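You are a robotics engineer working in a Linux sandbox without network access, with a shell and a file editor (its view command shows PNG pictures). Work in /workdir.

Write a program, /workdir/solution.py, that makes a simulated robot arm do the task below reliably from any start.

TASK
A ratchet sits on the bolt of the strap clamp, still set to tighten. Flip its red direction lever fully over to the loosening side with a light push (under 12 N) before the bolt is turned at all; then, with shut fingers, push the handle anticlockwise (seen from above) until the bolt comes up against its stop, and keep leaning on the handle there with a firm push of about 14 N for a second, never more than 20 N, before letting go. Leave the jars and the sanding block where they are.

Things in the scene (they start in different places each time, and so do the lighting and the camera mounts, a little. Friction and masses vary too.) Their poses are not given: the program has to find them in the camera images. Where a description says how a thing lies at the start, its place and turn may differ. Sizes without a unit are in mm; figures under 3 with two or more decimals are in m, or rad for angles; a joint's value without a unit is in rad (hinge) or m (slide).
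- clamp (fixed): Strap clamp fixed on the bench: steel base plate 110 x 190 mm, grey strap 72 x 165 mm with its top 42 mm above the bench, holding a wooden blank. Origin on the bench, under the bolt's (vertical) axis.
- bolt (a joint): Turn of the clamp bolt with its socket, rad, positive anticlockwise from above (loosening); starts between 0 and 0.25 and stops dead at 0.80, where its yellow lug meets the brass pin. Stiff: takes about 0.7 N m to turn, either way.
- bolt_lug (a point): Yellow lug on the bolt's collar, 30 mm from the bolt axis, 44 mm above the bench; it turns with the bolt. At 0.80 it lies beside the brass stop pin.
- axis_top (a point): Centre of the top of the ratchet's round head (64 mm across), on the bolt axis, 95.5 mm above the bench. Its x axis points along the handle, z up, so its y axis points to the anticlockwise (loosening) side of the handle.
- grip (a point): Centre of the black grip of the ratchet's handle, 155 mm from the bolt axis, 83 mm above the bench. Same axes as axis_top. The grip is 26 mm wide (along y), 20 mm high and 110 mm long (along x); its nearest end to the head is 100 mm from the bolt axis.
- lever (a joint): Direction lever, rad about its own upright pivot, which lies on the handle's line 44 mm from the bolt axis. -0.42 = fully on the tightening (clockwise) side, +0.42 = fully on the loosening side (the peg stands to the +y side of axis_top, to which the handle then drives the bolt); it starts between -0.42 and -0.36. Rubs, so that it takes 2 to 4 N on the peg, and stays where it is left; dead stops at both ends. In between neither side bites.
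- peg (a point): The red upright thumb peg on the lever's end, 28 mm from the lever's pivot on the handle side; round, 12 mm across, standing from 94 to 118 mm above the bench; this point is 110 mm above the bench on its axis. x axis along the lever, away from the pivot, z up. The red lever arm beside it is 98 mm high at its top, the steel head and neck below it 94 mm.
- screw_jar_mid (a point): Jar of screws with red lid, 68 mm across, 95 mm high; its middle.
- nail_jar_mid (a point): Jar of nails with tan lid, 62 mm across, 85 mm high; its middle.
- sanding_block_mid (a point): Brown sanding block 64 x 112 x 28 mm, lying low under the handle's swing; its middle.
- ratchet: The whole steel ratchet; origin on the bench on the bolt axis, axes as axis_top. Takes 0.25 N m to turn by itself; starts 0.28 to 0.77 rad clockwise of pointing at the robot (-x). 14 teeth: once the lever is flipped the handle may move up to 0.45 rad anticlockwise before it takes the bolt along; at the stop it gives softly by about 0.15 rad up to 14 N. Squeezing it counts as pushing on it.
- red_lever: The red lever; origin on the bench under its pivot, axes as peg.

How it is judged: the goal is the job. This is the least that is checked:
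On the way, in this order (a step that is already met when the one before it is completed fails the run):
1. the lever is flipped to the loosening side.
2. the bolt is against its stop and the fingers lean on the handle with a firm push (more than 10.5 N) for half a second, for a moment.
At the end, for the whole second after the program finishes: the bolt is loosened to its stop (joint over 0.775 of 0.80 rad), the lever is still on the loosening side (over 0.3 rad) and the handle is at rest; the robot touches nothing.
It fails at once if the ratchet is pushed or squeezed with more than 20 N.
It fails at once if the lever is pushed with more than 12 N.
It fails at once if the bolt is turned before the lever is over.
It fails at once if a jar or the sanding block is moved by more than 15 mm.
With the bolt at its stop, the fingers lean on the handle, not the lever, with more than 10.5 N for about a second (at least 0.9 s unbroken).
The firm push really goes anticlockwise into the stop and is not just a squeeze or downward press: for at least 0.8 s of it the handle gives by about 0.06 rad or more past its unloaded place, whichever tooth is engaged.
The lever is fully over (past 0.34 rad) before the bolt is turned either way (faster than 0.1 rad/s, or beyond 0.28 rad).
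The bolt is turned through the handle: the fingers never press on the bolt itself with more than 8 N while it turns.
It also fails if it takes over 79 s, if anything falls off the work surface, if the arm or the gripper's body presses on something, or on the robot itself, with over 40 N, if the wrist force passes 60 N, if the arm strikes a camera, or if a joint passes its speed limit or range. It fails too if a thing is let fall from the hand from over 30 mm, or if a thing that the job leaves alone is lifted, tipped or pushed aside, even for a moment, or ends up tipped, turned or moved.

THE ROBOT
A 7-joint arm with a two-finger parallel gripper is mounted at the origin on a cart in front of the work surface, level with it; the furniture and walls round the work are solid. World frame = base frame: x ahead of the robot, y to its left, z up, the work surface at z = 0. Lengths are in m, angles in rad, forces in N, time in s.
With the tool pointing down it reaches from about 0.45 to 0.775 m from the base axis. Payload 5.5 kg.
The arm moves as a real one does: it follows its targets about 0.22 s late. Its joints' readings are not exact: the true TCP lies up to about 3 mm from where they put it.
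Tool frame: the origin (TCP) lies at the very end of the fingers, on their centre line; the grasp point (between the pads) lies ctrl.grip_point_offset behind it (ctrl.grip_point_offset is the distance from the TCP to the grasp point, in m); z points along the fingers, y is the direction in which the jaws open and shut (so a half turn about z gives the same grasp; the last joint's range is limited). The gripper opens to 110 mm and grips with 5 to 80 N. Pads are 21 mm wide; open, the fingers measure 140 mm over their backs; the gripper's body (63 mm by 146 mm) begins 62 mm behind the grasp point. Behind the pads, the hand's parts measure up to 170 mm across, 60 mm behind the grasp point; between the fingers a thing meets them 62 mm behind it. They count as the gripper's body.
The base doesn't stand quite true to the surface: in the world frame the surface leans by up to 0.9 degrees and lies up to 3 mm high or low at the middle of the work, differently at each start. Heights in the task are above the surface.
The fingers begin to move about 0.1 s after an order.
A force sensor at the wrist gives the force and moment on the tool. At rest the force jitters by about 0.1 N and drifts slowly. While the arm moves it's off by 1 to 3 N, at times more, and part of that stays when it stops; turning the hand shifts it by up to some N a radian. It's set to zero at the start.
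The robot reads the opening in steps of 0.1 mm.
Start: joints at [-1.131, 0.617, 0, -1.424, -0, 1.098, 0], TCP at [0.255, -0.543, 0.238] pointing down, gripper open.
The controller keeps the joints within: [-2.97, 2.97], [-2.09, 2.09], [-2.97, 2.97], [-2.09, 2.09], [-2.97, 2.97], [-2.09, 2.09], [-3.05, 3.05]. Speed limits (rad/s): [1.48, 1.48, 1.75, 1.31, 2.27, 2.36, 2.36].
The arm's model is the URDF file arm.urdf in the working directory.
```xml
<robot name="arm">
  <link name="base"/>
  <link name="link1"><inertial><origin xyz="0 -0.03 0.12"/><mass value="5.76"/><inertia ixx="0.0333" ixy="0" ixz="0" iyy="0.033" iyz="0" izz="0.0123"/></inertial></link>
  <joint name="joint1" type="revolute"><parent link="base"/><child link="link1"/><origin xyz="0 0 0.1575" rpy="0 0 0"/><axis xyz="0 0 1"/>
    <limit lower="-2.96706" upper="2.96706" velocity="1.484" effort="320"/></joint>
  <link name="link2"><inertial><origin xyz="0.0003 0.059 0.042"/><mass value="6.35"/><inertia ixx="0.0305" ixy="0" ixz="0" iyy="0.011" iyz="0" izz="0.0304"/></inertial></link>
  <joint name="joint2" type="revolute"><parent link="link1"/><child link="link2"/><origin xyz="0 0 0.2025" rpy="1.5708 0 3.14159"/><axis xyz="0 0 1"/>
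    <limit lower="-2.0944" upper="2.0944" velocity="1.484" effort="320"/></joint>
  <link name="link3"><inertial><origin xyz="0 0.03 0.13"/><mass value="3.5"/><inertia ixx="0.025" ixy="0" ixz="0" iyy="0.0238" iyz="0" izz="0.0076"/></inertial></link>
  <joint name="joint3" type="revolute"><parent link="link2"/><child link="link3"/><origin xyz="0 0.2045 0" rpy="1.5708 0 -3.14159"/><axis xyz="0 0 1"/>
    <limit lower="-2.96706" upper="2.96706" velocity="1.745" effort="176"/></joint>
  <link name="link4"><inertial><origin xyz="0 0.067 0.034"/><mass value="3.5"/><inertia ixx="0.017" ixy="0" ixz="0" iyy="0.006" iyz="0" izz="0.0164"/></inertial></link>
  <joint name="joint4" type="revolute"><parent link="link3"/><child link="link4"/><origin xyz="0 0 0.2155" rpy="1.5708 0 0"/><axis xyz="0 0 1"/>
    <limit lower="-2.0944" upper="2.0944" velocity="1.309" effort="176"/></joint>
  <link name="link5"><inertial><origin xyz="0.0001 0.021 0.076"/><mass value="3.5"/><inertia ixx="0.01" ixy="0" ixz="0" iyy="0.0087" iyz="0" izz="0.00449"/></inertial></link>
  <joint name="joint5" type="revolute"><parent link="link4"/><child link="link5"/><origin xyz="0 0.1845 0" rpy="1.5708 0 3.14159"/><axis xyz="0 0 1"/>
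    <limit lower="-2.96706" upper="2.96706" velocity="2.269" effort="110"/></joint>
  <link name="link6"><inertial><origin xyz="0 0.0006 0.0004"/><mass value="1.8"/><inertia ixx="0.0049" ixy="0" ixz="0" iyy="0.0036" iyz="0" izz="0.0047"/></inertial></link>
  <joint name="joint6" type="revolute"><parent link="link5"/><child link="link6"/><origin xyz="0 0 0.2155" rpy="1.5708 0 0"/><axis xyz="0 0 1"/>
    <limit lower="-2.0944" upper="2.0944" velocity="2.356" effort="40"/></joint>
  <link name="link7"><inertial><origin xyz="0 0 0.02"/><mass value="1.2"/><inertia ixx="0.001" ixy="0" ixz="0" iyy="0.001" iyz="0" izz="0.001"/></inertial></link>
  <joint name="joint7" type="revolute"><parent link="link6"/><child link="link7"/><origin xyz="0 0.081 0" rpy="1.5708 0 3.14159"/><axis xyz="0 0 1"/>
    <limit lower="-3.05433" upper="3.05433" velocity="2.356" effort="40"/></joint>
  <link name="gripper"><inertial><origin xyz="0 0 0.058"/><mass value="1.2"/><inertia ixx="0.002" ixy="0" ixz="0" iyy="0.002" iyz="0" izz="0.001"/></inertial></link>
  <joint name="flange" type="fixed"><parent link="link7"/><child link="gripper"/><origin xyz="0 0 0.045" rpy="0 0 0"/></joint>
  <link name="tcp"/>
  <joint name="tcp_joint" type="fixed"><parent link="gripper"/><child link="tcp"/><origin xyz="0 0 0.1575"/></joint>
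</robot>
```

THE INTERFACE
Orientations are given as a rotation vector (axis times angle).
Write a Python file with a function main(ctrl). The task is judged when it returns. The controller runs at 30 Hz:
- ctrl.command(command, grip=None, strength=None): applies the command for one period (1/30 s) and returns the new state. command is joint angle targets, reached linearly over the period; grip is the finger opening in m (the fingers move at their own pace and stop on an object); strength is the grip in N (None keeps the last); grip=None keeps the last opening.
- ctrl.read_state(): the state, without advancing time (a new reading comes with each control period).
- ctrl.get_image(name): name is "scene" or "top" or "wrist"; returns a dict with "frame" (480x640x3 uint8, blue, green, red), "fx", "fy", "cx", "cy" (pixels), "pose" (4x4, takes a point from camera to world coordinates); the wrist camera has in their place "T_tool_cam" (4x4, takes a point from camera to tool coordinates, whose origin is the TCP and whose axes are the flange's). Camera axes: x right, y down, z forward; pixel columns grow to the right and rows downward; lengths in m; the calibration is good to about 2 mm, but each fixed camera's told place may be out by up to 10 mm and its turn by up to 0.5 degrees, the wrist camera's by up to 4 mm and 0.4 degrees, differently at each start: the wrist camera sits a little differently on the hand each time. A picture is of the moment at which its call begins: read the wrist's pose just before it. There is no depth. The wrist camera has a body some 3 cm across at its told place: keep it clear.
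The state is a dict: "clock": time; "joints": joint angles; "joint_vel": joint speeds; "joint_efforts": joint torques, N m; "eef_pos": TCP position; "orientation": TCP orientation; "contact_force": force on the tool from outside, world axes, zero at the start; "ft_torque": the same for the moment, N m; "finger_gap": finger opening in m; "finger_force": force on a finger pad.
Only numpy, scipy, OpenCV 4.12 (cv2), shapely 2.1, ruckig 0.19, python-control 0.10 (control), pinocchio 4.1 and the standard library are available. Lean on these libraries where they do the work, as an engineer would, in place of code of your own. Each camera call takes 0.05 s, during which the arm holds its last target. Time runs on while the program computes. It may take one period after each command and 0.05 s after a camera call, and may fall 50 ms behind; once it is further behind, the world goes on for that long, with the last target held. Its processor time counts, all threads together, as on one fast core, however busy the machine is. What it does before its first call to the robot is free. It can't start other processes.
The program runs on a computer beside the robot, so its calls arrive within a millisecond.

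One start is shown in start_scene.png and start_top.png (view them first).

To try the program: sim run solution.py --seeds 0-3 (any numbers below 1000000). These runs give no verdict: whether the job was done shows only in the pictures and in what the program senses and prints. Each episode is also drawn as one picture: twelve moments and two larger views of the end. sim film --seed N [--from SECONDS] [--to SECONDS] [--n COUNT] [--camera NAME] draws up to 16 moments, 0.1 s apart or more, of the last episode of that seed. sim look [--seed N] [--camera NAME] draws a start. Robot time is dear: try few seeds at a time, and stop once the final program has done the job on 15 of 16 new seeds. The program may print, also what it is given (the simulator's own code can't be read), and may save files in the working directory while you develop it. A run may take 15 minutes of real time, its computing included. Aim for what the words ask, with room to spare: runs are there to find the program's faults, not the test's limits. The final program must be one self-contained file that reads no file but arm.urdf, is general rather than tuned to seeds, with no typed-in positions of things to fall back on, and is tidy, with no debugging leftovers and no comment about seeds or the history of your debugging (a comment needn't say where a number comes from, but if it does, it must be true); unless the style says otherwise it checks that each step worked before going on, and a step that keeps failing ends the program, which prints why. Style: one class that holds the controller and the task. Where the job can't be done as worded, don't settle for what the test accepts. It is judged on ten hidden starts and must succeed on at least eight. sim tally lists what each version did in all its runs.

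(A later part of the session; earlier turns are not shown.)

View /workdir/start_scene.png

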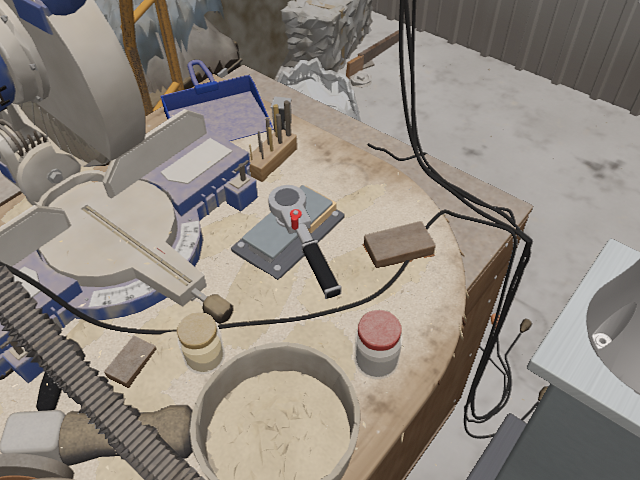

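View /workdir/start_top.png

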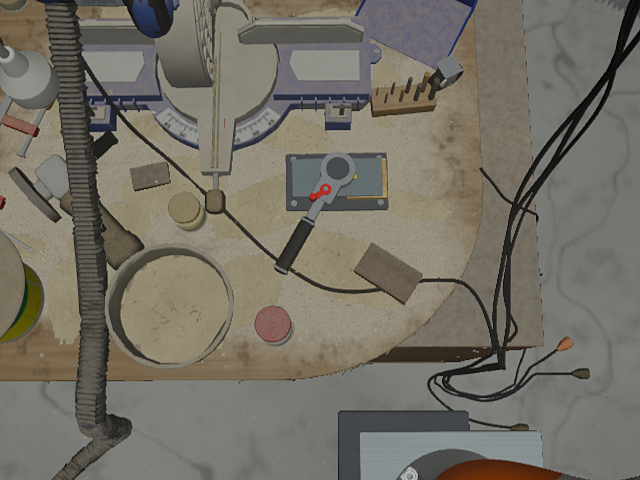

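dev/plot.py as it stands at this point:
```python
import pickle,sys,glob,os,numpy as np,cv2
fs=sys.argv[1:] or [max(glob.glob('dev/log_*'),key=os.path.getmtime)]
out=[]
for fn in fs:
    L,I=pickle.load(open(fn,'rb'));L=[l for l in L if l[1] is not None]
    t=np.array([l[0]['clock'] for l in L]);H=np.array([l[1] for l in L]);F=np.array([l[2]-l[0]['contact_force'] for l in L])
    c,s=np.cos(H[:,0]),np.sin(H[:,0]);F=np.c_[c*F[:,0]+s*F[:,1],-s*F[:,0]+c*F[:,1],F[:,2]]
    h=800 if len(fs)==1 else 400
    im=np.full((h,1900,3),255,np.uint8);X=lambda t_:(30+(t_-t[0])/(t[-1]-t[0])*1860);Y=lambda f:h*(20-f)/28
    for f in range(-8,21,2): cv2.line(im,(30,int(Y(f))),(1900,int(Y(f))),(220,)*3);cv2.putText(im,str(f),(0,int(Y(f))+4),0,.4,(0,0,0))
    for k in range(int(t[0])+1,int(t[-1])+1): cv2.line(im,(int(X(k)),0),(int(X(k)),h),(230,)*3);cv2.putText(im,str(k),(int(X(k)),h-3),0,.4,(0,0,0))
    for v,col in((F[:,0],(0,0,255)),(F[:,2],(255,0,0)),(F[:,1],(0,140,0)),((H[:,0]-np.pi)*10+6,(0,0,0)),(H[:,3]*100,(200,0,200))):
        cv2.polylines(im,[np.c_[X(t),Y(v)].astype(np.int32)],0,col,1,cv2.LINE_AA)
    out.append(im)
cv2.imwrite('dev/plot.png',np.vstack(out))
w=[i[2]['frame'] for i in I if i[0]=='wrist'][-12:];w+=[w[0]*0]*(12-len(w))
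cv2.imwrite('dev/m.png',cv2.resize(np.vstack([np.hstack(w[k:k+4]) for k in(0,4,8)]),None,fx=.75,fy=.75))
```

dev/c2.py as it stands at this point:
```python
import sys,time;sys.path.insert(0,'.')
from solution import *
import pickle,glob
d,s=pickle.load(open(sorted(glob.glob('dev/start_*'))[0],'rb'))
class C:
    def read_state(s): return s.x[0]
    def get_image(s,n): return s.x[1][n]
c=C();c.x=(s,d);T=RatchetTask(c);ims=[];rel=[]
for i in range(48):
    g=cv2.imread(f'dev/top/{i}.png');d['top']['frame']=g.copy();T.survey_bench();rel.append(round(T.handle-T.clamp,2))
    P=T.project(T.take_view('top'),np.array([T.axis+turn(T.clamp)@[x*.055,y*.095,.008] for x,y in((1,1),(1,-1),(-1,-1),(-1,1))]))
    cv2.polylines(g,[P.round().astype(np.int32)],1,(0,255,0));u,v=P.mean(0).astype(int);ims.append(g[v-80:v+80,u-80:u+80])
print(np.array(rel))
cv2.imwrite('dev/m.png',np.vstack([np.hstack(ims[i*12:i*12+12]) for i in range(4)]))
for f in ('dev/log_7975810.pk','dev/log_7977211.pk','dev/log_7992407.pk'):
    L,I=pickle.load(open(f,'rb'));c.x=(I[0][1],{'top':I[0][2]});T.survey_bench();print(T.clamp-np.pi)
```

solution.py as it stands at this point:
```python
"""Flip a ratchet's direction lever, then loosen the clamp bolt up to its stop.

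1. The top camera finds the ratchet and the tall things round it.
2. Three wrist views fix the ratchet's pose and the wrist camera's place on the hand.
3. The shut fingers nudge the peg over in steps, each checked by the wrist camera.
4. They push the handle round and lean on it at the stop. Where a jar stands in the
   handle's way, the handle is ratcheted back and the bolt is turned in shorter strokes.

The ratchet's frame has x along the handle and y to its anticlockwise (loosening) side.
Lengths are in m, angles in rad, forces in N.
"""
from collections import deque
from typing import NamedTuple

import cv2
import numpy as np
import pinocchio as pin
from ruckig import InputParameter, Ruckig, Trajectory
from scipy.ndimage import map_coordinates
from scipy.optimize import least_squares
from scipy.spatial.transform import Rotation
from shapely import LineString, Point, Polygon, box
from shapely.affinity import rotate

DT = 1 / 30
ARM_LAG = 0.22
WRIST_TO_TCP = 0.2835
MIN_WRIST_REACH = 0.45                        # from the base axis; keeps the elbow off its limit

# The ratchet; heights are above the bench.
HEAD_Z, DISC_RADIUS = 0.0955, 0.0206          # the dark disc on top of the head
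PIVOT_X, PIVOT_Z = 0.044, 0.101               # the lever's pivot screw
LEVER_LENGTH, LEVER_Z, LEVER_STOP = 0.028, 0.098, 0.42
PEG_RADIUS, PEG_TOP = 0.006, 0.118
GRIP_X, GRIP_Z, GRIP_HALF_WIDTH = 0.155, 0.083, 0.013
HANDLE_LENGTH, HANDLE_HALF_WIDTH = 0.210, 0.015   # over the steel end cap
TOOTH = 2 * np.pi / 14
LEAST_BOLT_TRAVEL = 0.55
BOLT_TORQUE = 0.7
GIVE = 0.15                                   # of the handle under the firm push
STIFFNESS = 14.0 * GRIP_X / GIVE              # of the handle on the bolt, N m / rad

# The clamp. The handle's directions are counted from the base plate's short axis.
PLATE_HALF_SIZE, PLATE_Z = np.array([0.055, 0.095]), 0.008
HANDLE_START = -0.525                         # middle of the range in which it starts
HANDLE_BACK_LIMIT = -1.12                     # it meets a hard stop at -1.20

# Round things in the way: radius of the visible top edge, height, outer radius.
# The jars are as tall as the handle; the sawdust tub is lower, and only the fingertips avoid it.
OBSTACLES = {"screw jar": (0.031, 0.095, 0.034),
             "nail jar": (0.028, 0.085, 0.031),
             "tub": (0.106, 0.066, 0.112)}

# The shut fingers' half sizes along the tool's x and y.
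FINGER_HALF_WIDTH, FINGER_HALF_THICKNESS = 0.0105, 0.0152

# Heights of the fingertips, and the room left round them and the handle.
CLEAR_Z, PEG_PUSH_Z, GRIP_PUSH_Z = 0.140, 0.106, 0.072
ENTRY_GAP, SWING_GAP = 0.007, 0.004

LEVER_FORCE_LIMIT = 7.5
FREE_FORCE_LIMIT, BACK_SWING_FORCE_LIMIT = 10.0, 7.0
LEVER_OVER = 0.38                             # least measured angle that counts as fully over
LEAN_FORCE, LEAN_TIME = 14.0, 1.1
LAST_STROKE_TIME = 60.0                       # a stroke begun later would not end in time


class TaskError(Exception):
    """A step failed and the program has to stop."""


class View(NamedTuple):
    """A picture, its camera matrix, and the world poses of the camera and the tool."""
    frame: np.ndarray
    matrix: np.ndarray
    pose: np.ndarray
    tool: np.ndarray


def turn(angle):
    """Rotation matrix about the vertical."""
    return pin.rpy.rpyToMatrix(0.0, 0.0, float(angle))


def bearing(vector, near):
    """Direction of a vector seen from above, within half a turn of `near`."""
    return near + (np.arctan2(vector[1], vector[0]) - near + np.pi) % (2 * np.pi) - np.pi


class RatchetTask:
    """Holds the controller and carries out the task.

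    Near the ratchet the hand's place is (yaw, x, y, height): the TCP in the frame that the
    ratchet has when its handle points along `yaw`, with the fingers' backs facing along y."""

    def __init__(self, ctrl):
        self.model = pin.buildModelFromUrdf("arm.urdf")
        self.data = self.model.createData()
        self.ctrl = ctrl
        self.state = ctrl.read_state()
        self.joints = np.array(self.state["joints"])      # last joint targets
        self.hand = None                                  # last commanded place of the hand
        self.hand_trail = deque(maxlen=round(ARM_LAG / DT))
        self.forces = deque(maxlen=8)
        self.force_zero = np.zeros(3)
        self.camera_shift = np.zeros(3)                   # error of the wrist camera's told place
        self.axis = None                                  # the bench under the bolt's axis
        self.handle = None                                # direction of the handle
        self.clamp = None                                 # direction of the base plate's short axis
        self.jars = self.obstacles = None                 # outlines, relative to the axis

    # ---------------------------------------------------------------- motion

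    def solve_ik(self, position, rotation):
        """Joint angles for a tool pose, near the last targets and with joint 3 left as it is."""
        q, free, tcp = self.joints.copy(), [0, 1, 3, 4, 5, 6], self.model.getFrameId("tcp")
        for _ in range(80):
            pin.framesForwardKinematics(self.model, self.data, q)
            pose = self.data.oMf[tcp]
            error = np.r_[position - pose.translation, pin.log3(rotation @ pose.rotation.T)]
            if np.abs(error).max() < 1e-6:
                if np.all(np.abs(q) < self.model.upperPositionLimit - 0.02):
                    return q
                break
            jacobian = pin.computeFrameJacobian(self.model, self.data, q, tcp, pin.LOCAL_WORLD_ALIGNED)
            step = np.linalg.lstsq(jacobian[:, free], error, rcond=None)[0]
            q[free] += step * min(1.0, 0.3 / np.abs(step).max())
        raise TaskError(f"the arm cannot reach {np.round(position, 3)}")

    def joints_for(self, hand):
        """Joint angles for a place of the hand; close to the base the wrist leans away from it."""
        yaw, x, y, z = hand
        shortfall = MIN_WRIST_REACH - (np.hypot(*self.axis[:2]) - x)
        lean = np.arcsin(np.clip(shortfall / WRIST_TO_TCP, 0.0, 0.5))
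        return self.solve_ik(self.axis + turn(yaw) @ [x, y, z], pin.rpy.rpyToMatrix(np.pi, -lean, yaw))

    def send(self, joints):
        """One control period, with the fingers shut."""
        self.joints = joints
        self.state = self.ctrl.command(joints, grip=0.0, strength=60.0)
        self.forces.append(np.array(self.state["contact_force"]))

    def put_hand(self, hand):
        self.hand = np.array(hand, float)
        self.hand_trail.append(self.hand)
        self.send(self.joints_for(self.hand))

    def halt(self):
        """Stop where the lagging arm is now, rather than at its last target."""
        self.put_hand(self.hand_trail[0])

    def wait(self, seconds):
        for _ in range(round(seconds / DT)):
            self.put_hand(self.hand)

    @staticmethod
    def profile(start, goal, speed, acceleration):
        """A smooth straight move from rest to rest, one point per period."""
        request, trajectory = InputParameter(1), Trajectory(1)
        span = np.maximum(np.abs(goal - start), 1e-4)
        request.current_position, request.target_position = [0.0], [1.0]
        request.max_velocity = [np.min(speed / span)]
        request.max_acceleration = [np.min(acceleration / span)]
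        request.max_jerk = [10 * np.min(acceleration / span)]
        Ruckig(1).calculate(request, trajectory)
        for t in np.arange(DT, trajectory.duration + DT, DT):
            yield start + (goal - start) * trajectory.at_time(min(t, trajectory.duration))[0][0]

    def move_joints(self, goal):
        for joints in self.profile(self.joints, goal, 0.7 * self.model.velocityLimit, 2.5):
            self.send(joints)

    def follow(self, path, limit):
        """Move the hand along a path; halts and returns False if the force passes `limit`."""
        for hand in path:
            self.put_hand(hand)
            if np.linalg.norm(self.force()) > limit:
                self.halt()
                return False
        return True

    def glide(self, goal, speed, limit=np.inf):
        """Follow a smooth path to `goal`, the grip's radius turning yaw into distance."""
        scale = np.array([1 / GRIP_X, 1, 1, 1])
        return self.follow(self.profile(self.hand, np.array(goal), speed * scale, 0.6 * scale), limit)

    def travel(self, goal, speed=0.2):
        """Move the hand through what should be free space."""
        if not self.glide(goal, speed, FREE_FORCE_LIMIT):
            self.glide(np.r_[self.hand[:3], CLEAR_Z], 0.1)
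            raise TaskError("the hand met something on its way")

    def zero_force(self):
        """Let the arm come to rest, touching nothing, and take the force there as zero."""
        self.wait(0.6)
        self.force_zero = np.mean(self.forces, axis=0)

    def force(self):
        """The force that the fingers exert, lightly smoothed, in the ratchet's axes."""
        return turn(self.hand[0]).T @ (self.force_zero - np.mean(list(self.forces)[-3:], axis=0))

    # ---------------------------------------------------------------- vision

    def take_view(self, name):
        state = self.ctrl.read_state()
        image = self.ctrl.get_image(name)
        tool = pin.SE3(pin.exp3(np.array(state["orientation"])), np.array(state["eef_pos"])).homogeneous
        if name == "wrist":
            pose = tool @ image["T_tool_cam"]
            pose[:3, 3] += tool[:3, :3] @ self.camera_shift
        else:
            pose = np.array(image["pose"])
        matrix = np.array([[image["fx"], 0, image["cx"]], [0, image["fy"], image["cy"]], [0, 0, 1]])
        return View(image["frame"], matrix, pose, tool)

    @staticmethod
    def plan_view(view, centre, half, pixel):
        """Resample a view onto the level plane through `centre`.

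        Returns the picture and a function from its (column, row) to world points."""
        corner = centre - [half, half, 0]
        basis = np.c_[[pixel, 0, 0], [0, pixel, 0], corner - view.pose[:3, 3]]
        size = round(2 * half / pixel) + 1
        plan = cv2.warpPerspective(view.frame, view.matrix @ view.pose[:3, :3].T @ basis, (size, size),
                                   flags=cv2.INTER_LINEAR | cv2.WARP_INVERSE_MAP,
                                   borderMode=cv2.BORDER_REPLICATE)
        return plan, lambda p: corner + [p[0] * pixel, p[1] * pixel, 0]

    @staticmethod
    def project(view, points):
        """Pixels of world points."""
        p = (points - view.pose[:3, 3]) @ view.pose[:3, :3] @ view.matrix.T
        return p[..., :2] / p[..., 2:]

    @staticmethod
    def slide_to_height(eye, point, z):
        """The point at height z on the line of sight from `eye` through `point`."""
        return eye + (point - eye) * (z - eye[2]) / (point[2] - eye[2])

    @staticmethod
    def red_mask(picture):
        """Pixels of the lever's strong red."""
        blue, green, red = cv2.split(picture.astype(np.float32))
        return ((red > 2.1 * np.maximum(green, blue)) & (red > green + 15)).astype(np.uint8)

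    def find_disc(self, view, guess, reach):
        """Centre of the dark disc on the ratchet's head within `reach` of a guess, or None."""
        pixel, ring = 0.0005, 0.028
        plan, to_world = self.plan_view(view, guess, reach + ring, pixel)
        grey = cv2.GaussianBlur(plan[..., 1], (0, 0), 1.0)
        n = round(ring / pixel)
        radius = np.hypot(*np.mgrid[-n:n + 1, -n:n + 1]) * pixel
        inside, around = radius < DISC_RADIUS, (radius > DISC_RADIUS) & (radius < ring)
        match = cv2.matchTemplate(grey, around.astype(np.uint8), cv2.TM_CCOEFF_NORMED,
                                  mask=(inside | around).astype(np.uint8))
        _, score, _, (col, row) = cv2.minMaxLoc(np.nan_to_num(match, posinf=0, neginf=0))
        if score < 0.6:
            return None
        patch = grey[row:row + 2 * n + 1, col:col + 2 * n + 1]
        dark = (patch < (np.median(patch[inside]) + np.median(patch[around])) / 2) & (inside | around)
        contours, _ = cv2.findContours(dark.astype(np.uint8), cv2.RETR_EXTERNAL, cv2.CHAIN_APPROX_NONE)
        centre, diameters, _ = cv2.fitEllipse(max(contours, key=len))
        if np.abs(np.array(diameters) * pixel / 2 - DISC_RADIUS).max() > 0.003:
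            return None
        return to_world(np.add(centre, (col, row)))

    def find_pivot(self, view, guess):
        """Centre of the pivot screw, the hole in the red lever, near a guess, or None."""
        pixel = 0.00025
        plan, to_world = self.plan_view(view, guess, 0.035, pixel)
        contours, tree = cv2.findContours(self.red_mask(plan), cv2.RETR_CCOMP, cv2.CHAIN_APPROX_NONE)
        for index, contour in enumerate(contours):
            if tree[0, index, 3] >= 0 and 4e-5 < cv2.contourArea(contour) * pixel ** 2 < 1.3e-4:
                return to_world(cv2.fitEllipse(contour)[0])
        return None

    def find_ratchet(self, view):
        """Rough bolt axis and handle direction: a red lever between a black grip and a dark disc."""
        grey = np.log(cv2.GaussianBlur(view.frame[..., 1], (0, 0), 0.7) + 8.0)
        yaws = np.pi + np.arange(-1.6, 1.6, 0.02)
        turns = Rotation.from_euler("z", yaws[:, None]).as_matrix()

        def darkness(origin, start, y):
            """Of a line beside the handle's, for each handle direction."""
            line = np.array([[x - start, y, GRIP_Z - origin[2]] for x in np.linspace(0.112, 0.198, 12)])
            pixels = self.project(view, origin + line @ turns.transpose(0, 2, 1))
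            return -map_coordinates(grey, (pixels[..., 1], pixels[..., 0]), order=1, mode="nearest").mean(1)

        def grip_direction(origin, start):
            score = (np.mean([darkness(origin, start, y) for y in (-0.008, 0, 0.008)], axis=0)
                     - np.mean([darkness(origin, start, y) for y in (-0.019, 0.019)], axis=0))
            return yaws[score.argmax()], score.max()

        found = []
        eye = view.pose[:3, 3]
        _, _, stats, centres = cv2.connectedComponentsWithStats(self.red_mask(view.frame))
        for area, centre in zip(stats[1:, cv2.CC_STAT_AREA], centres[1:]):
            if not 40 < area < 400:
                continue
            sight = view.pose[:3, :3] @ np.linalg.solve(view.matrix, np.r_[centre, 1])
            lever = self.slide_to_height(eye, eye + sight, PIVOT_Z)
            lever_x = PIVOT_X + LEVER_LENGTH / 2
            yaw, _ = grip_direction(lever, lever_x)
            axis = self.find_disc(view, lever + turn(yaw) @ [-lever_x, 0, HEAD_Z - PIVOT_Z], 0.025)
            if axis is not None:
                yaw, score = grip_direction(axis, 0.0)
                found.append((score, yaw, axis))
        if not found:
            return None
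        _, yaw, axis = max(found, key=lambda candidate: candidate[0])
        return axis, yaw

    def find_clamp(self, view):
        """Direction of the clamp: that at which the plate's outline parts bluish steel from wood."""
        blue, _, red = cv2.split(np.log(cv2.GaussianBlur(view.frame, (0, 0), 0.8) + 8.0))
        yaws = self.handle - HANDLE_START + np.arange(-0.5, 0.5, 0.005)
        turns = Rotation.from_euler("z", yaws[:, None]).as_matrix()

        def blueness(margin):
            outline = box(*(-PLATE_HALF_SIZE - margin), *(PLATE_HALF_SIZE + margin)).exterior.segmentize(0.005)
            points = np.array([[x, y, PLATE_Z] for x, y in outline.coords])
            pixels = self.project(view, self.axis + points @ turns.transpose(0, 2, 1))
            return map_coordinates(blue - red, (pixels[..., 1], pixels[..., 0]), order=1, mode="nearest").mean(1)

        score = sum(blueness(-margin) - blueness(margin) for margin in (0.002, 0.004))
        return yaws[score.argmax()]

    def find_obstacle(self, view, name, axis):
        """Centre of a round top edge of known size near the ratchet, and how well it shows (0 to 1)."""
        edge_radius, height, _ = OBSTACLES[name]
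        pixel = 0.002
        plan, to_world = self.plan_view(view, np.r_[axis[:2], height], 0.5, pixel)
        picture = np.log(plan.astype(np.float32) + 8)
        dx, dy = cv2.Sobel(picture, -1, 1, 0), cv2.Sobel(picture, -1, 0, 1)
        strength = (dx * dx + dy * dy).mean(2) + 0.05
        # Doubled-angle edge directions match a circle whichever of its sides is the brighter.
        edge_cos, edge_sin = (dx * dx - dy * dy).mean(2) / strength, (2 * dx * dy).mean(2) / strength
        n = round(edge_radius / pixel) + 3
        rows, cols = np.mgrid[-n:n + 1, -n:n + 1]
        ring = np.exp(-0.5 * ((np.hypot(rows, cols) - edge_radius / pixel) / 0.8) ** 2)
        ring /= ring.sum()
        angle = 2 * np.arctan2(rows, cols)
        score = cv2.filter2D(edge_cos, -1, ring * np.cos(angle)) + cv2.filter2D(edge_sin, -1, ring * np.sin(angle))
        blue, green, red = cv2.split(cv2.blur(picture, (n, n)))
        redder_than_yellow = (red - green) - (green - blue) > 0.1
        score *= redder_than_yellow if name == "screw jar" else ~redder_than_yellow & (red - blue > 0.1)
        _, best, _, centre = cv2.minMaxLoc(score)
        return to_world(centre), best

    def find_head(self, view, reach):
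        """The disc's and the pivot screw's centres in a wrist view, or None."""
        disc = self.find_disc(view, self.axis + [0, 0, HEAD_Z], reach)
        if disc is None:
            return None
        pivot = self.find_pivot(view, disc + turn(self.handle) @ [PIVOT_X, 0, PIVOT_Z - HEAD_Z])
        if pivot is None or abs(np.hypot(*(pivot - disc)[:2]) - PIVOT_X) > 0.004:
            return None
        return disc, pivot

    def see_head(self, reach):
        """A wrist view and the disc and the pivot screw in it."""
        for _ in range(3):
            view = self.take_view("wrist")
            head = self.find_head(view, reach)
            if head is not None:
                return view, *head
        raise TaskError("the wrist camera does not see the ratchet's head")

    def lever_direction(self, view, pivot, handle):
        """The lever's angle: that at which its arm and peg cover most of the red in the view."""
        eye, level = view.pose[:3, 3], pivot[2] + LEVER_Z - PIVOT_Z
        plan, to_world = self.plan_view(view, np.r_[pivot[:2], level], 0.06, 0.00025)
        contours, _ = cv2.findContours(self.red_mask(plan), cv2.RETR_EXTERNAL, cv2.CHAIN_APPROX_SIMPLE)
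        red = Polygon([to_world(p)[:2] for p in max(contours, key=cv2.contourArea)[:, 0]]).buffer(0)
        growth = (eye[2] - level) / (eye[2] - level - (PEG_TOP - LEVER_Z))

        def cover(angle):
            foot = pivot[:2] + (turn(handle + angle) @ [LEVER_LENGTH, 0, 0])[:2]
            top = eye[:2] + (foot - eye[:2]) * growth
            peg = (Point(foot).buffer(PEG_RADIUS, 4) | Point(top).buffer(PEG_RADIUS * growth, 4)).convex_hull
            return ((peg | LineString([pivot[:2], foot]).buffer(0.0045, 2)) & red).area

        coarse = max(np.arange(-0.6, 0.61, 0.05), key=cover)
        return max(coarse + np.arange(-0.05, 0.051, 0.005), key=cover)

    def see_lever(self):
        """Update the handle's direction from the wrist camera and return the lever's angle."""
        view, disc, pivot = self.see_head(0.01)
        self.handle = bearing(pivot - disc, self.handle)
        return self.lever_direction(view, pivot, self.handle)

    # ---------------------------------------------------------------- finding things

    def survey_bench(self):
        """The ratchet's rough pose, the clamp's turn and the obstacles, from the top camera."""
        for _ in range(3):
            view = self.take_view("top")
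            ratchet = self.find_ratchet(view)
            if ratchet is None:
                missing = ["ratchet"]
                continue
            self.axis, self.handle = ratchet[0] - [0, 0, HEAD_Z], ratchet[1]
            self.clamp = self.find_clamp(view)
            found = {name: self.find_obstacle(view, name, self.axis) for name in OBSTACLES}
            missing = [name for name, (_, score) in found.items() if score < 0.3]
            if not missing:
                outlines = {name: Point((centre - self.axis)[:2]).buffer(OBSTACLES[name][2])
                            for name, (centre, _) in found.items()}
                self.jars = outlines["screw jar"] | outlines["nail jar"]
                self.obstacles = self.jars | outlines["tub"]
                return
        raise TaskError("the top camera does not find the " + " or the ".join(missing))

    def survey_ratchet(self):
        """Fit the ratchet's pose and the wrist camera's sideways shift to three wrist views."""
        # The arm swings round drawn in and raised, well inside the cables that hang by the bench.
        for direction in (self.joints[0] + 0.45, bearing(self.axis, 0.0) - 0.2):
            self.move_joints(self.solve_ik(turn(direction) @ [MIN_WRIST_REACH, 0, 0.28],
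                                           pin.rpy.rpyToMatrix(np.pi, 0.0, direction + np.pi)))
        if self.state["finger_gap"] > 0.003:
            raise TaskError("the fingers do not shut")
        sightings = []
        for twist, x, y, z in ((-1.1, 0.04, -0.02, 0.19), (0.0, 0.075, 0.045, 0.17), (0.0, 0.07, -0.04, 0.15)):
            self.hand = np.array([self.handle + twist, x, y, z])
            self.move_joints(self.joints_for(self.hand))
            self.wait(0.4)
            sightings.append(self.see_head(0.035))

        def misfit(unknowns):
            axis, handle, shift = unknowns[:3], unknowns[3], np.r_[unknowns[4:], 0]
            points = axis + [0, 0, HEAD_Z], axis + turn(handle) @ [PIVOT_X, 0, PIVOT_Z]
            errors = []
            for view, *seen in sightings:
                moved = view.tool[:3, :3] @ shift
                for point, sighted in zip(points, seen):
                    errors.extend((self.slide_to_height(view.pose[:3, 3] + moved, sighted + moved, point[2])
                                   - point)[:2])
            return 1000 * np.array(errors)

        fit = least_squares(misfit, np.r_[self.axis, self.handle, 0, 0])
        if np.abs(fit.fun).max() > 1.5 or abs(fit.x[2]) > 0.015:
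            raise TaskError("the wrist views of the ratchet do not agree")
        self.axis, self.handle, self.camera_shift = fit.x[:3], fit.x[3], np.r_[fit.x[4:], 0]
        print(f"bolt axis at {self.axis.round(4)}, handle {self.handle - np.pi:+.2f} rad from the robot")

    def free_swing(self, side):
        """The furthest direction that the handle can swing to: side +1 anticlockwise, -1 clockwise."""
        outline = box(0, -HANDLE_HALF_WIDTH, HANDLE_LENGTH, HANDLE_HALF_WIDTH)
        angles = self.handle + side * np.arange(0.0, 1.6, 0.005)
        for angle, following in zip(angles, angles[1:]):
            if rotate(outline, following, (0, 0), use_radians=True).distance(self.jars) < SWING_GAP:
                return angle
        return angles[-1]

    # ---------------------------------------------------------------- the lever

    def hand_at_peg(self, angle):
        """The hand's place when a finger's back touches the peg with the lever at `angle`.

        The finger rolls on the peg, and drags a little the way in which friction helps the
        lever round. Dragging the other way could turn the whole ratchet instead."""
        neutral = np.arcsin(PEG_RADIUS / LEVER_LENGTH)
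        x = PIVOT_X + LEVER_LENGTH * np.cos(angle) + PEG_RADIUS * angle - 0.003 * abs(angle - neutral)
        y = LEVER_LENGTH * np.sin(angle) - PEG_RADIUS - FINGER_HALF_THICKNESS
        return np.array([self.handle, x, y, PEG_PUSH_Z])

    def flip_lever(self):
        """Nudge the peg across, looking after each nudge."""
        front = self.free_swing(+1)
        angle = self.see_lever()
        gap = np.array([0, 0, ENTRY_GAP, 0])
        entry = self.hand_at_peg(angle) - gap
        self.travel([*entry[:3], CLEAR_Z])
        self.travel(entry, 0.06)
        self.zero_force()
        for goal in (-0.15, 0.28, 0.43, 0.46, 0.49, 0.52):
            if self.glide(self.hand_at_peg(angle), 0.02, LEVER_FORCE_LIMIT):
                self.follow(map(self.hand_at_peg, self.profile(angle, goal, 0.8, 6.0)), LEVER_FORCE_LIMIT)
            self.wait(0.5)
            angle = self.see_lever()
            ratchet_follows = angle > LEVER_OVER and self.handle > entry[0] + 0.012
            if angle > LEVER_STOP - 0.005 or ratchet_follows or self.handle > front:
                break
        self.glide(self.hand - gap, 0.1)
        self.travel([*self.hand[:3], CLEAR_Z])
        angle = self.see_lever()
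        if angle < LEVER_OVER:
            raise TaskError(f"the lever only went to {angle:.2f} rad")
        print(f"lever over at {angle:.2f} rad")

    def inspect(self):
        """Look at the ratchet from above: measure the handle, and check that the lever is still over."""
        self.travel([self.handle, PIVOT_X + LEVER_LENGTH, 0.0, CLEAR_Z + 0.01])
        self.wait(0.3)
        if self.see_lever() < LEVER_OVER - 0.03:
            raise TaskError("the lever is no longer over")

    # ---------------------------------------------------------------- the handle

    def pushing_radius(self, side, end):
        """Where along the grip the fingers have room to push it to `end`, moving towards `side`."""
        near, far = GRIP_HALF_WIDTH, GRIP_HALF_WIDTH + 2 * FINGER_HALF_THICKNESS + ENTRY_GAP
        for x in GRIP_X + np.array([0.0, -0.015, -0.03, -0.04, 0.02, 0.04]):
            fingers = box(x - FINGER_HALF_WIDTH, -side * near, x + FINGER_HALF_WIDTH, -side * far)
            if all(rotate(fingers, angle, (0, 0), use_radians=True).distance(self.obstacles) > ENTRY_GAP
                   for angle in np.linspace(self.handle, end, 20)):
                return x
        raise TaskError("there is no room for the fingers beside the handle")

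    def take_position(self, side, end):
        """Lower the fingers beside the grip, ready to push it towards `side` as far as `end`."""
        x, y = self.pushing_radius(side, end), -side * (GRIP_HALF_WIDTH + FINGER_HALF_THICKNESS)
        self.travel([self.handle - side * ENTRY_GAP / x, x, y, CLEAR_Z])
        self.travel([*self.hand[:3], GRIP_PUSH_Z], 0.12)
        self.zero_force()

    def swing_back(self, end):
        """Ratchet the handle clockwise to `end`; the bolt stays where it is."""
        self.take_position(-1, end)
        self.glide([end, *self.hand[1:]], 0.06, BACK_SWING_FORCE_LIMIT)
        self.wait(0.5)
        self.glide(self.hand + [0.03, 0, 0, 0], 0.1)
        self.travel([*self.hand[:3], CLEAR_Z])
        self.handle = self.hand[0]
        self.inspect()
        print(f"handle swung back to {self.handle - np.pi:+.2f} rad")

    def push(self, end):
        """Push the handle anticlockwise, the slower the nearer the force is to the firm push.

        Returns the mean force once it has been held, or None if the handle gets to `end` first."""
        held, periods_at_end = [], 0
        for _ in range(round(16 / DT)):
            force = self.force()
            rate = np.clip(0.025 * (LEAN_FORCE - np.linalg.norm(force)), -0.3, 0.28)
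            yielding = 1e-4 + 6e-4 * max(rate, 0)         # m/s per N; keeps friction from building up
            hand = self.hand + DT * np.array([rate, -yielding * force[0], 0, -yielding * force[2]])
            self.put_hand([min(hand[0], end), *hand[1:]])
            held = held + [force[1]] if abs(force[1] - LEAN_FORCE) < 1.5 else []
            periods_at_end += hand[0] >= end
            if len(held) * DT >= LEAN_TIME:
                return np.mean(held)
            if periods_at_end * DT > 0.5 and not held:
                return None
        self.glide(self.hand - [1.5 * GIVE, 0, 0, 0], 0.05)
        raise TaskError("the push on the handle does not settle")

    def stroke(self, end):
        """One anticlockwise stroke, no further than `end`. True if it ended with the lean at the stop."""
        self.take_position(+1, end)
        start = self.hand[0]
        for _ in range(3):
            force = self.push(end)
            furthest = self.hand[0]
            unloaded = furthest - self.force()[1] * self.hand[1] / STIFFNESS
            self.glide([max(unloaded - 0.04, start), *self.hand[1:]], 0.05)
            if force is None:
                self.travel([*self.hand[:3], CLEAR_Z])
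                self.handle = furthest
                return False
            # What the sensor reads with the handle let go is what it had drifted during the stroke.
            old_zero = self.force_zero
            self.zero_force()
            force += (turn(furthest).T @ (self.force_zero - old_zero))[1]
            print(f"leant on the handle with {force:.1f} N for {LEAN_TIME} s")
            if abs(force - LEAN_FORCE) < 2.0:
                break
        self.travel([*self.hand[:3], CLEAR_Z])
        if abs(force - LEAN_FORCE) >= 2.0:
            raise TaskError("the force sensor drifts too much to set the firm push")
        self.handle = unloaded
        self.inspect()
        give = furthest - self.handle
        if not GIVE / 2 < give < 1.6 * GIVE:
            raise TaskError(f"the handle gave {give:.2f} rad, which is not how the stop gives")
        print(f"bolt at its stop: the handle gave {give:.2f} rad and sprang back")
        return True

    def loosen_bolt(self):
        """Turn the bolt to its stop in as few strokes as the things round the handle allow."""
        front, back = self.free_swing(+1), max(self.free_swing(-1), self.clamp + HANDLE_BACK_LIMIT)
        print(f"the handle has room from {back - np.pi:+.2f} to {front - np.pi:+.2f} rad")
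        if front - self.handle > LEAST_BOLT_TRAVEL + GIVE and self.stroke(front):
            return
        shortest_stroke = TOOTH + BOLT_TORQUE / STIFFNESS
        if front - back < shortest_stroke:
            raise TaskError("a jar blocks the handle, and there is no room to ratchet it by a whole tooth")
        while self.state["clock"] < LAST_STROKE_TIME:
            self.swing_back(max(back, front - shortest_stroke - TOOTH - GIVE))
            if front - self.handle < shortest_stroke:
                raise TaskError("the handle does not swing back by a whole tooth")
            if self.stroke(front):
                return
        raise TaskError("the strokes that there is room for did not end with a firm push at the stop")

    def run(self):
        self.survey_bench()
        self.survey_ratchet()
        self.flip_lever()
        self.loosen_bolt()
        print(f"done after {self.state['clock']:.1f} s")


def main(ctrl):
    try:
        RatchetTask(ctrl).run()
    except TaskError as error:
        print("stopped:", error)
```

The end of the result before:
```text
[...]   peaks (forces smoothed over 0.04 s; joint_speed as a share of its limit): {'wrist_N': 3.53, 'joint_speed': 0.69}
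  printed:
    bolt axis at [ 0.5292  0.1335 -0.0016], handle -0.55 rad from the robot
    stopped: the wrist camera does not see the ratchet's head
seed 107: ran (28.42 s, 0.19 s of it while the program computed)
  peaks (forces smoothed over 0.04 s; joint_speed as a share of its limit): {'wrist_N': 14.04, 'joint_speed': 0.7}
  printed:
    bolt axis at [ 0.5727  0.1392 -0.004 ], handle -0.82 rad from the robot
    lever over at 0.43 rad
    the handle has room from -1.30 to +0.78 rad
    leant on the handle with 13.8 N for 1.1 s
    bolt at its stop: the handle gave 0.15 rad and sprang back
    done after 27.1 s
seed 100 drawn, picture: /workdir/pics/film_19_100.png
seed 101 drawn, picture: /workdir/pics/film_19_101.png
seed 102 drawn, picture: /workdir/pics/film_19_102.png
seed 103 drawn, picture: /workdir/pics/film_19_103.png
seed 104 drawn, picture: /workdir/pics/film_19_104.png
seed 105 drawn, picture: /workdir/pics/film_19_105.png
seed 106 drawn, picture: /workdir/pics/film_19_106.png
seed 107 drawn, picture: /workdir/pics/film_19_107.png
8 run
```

```bash
cd /workdir; mkdir -p dev/old; mv dev/log_* dev/old; cat solution.py dev/tail.py > dev/t.py; sim run dev/t.py --seeds 106,101 | grep -v drawn; python3 dev/plot.py $(ls -t dev/log_*)
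```

View /workdir/dev/plot.png

View /workdir/dev/m.png

```text
seed 106: ran (14.15 s, 0.07 s of it while the program computed)
  peaks (forces smoothed over 0.04 s; joint_speed as a share of its limit): {'wrist_N': 3.54, 'joint_speed': 0.69}
  printed:
    bolt axis at [ 0.5292  0.1335 -0.0016], handle -0.55 rad from the robot
    stopped: the wrist camera does not see the ratchet's head
    dev/log_8485616.pk
seed 101: ran (29.31 s, 0.07 s of it while the program computed)
  peaks (forces smoothed over 0.04 s; joint_speed as a share of its limit): {'wrist_N': 14.32, 'joint_speed': 0.69}
  printed:
    bolt axis at [ 0.5246  0.2068 -0.0026], handle -0.20 rad from the robot
    lever over at 0.43 rad
    the handle has room from -0.38 to +1.40 rad
    leant on the handle with 14.0 N for 1.1 s
    bolt at its stop: the handle gave 0.20 rad and sprang back
    done after 28.0 s
    dev/log_8516212.pk
2 run
```

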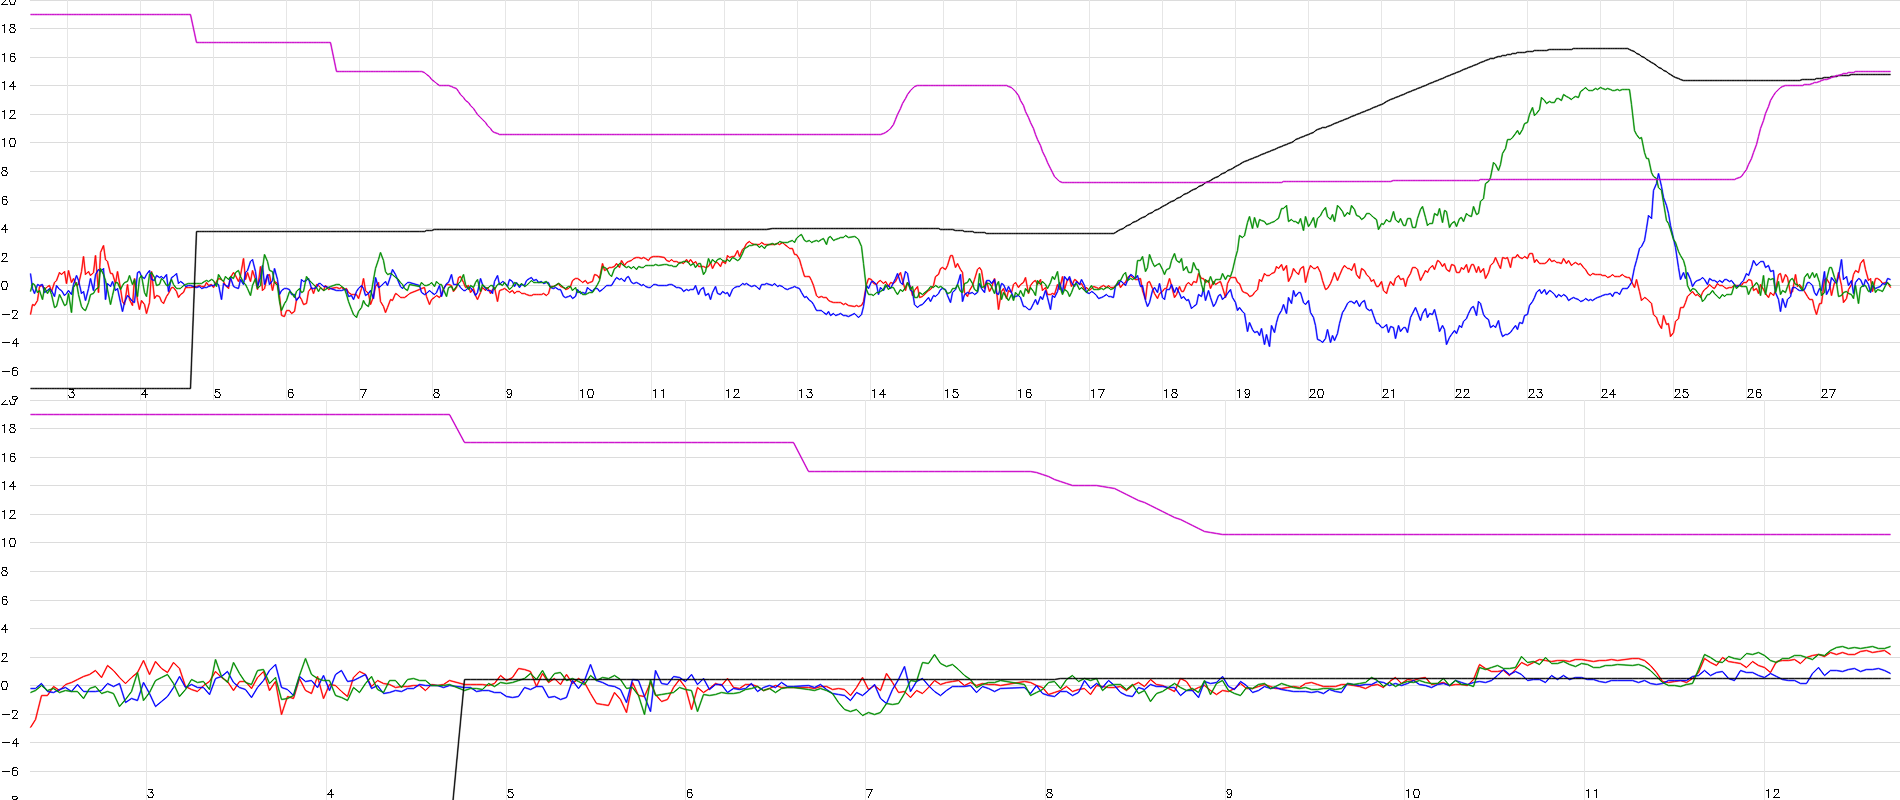

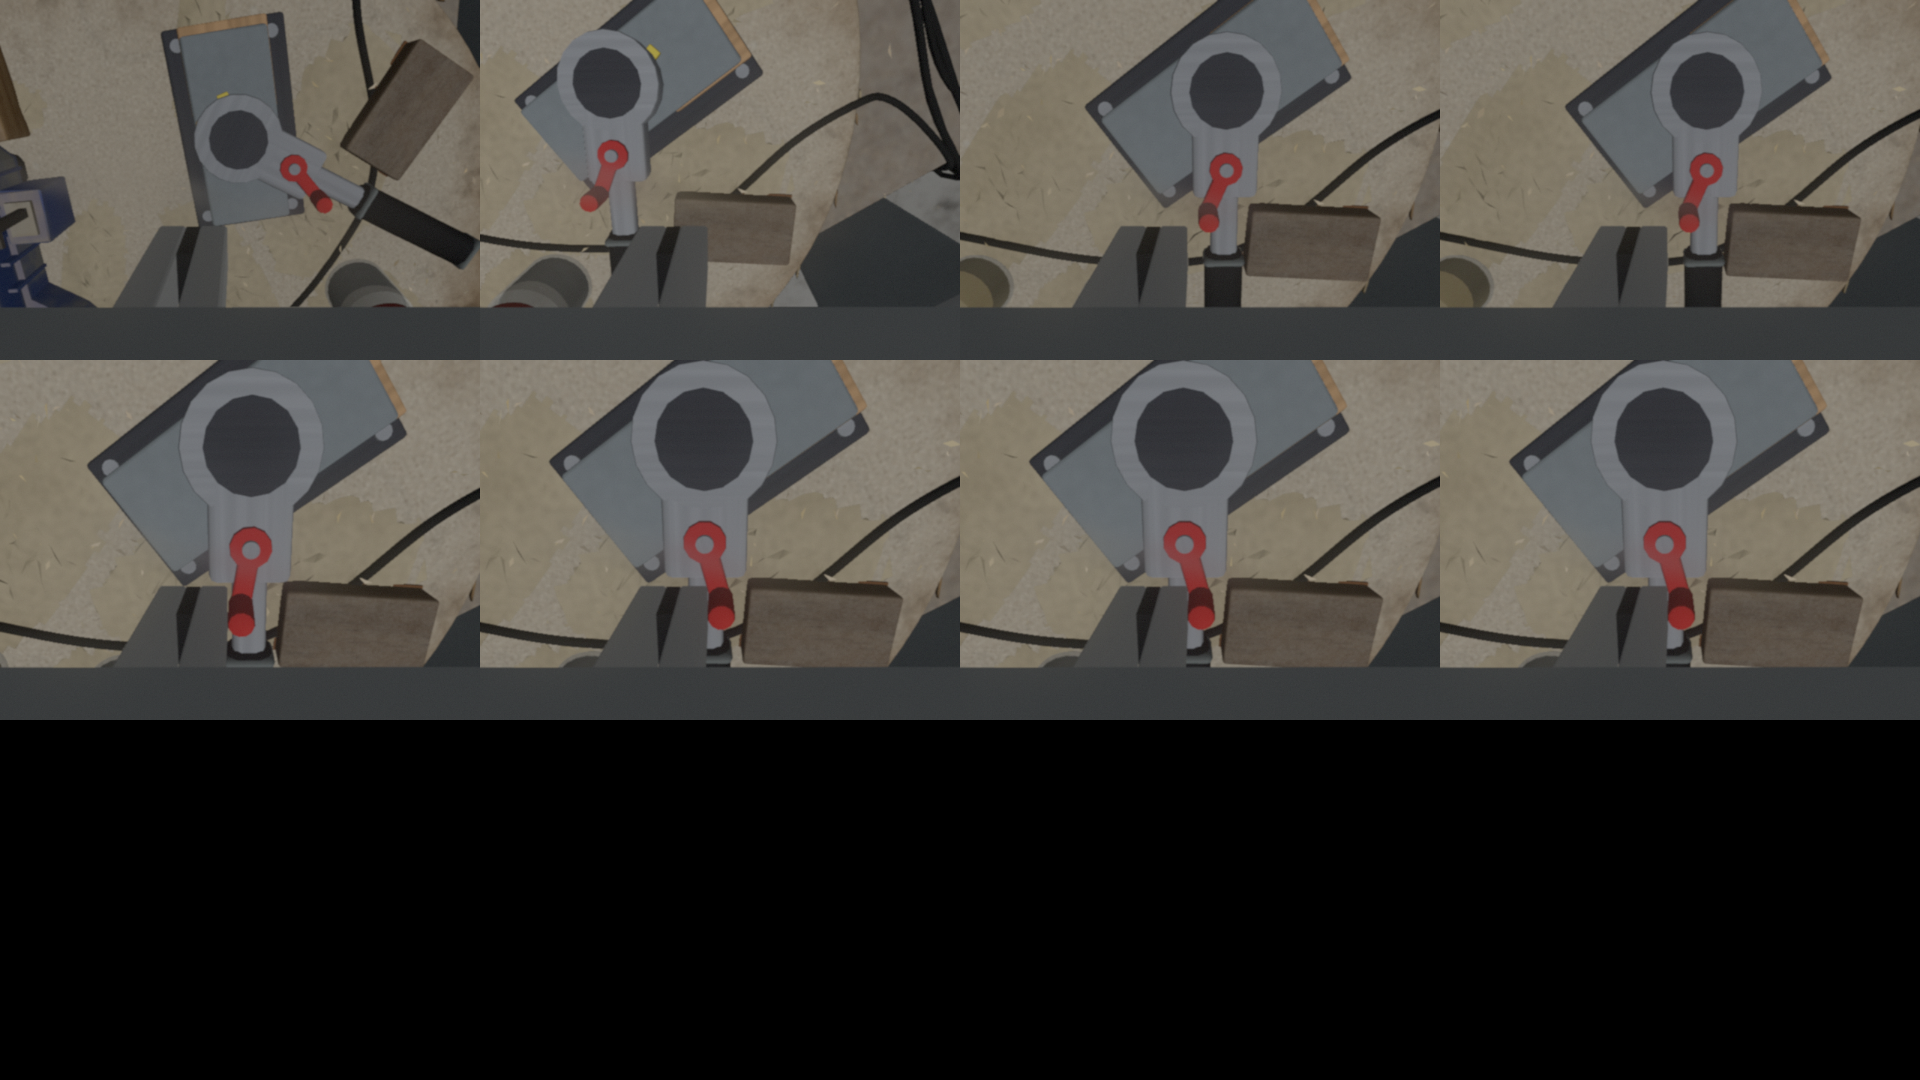

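```bash
cd /workdir; python3 - <<'E'
s=open('solution.py').read()
def rep(a,b):
    global s
    assert a in s,a
    s=s.replace(a,b)
rep('''        """Pixels of the lever's strong red."""''','''        """Red pixels, also in shade or paled by glare, but not the browns of the wood."""''')
rep('''        return ((red > 2.1 * np.maximum(green, blue)) & (red > green + 15)).astype(np.uint8)''',
'''        return (red - green - np.abs(green - blue) > np.maximum(0.25 * red, 12)).astype(np.uint8)''')
rep('''        self.travel([*self.hand[:3], CLEAR_Z])
        if abs(force - LEAN_FORCE) >= 2.0:
            raise TaskError("the force sensor drifts too much to set the firm push")
        self.handle = unloaded
''','''        else:
            raise TaskError("the force sensor drifts too much to set the firm push")
        self.rise()
        self.handle = unloaded
''')
rep('''        if not GIVE / 2 < give < 1.6 * GIVE:''','''        if not 0.5 < give / (furthest - unloaded) < 1.5:''')
rep('''            self.glide(np.r_[self.hand[:3], CLEAR_Z], 0.1)
            raise TaskError("the hand met something on its way")
''','''            raise TaskError("the hand met something on its way")

    def rise(self):
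        """Lift the fingertips clear of the ratchet and the jars."""
        self.glide([*self.hand[:3], max(self.hand[3], CLEAR_Z)], 0.2)
''')
rep("self.travel([*self.hand[:3], CLEAR_Z])","self.rise()")
rep('''        self.survey_bench()
        self.survey_ratchet()
        self.flip_lever()
        self.loosen_bolt()
        print(f"done after {self.state['clock']:.1f} s")
''','''        try:
            self.survey_bench()
            self.survey_ratchet()
            self.flip_lever()
            self.loosen_bolt()
            print(f"done after {self.state['clock']:.1f} s")
        except TaskError as error:
            print("stopped:", error)
            if self.hand is not None and self.hand[3] < CLEAR_Z:
                self.rise()
''')
rep('''    try:
        RatchetTask(ctrl).run()
    except TaskError as error:
        print("stopped:", error)
''','''    RatchetTask(ctrl).run()
''')
rep('''        self.hand = np.array(hand, float)
        self.hand_trail.append(self.hand)
        self.send(self.joints_for(self.hand))
''','''        self.send(self.joints_for(hand))
        self.hand = np.array(hand, float)
        self.hand_trail.append(self.hand)
''')
rep('''f"bolt axis at {self.axis.round(4)}, handle {self.handle - np.pi:+.2f} rad from the robot")''','''f"bolt axis at x {self.axis[0]:.3f}, y {self.axis[1]:.3f}; handle at {self.handle - np.pi:+.2f} rad")''')
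open('solution.py','w').write(s)
E
for s in $(seq 200 359); do p=$(sim look --seed $s --camera top | awk '{print $2}'); mv $p dev/top/$s.png; done
cat > dev/j.py <<'E'
import sys,time;sys.path.insert(0,'.')
from solution import *
import pickle,glob
class C:
    def read_state(s): return s.x[0]
    def get_image(s,n): return s.x[1][n]
c=C()
for f in glob.glob('dev/log_*')+glob.glob('dev/old/*'):
    L,I=pickle.load(open(f,'rb'));c.x=(I[0][1],{'top':I[0][2]});T=RatchetTask(c);T.survey_bench();T.axis=L[-1][3];o=[]
    for n,st,im in I[2:]:
        c.x=(st,{n:im});T.handle=bearing(pin.exp3(np.array(st['orientation']))[:,0],3)
        try: o.append(round(float(T.see_lever()),3))
        except TaskError: o.append(None)
    print(f,o)
d,s=pickle.load(open(sorted(glob.glob('dev/start_*'))[0],'rb'));c.x=(s,d);sc=[]
for i in list(range(48))+list(range(200,360)):
    d['top']['frame']=cv2.imread(f'dev/top/{i}.png')
    try:
        T.survey_bench();v=T.take_view('top');sc.append([T.find_obstacle(v,n,T.axis)[1] for n in OBSTACLES])
        fr,b=T.free_swing(1),max(T.free_swing(-1),T.clamp-1.12);rel=T.handle-T.clamp
        if not -.78<rel<-.27 or min(sc[-1])<.45: print(i,'odd',rel,np.round(sc[-1],2))
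        if fr-T.handle<1.45:
            print(i,'blocked rel',np.round([b-T.clamp,rel,fr-T.clamp],2),end=' ')
            e=max(b,fr-1.1);r=[T.pushing_radius(-1,e)];T.handle=e;r+=[T.pushing_radius(1,fr)];T.handle=fr;r+=[T.pushing_radius(-1,e)];print(np.round(r,3))
        elif abs(T.pushing_radius(1,fr)-.155)>1e-4: print(i,'radius',T.pushing_radius(1,fr))
    except TaskError as e: print(i,e)
print(np.min(sc,0))
E
python3 dev/j.py
```

```text
dev/log_8516212.pk [-0.37, -0.38, -0.38, -0.155, 0.28, 0.42, 0.425, 0.42]
dev/log_8485616.pk [-0.4, -0.4, -0.4, -0.165, 0.26, 0.26, 0.26]
dev/old/log_8166561.pk [-0.41, -0.42, -0.425, -0.165, 0.26, 0.415, 0.415]
dev/old/log_8225690.pk [-0.395, -0.4, -0.4, -0.145, 0.285, 0.42, 0.415, 0.425, 0.425, 0.425]
dev/old/log_8226526.pk [-0.395, -0.41, -0.41, -0.185, 0.24, 0.39, 0.4, 0.405, 0.425, 0.415]
1 blocked rel [-1.12 -0.54 -0.39] [0.155 0.14  0.14 ]
23 blocked rel [-1.12 -0.45 -0.28] 23 there is no room for the fingers beside the handle
27 blocked rel [-0.7  -0.46 -0.27] [0.155 0.125 0.155]
35 blocked rel [-1.12 -0.66 -0.56] [0.14  0.125 0.14 ]
44 blocked rel [-1.12 -0.46 -0.3 ] [0.155 0.155 0.155]
204 blocked rel [-0.78 -0.59 -0.35] [0.155 0.14  0.155]
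208 blocked rel [-1.12 -0.46 -0.06] [0.155 0.14  0.115]
209 blocked rel [-1.12 -0.54 -0.33] 209 there is no room for the fingers beside the handle
222 blocked rel [-1.12 -0.65 -0.29] [0.155 0.155 0.14 ]
224 blocked rel [-1.12 -0.58 -0.37] 224 there is no room for the fingers beside the handle
227 blocked rel [-1.09 -0.6  -0.42] [0.155 0.115 0.155]
233 blocked rel [-1.12 -0.52 -0.23] 233 there is no room for the fingers beside the handle
236 blocked rel [-1.12 -0.5  -0.36] 236 there is no room for the fingers beside the handle
249 radius 0.14
250 blocked rel [-1.12 -0.45 -0.26] 250 there is no room for the fingers beside the handle
252 blocked rel [-1.12 -0.5  -0.23] 252 there is no room for the fingers beside the handle
256 blocked rel [-1.12 -0.56 -0.35] [0.155 0.14  0.14 ]
258 radius 0.125
259 blocked rel [-1.12 -0.47 -0.25] [0.125 0.155 0.115]
261 radius 0.14
283 blocked rel [-0.96 -0.56 -0.3 ] [0.155 0.125 0.155]
286 radius 0.14
297 blocked rel [-1.12 -0.56 -0.43] [0.14  0.155 0.125]
302 blocked rel [-1.12 -0.6  -0.4 ] 302 there is no room for the fingers beside the handle
312 blocked rel [-1.12 -0.58 -0.48] [0.155 0.155 0.155]
314 blocked rel [-1.12 -0.58 -0.42] [0.155 0.155 0.155]
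315 blocked rel [-1.12 -0.47 -0.25] [0.155 0.155 0.14 ]
323 blocked rel [-1.12 -0.48 -0.21] 323 there is no room for the fingers beside the handle
325 blocked rel [-1.12 -0.64 -0.39] 325 there is no room for the fingers beside the handle
334 blocked rel [-1.12 -0.56 -0.38] [0.155 0.155 0.155]
338 blocked rel [-1.04 -0.63 -0.52] [0.155 0.14  0.155]
342 blocked rel [-1.12 -0.45 -0.31] 342 there is no room for the fingers beside the handle
[0.69012988 0.45464888 0.5109002 ]
```

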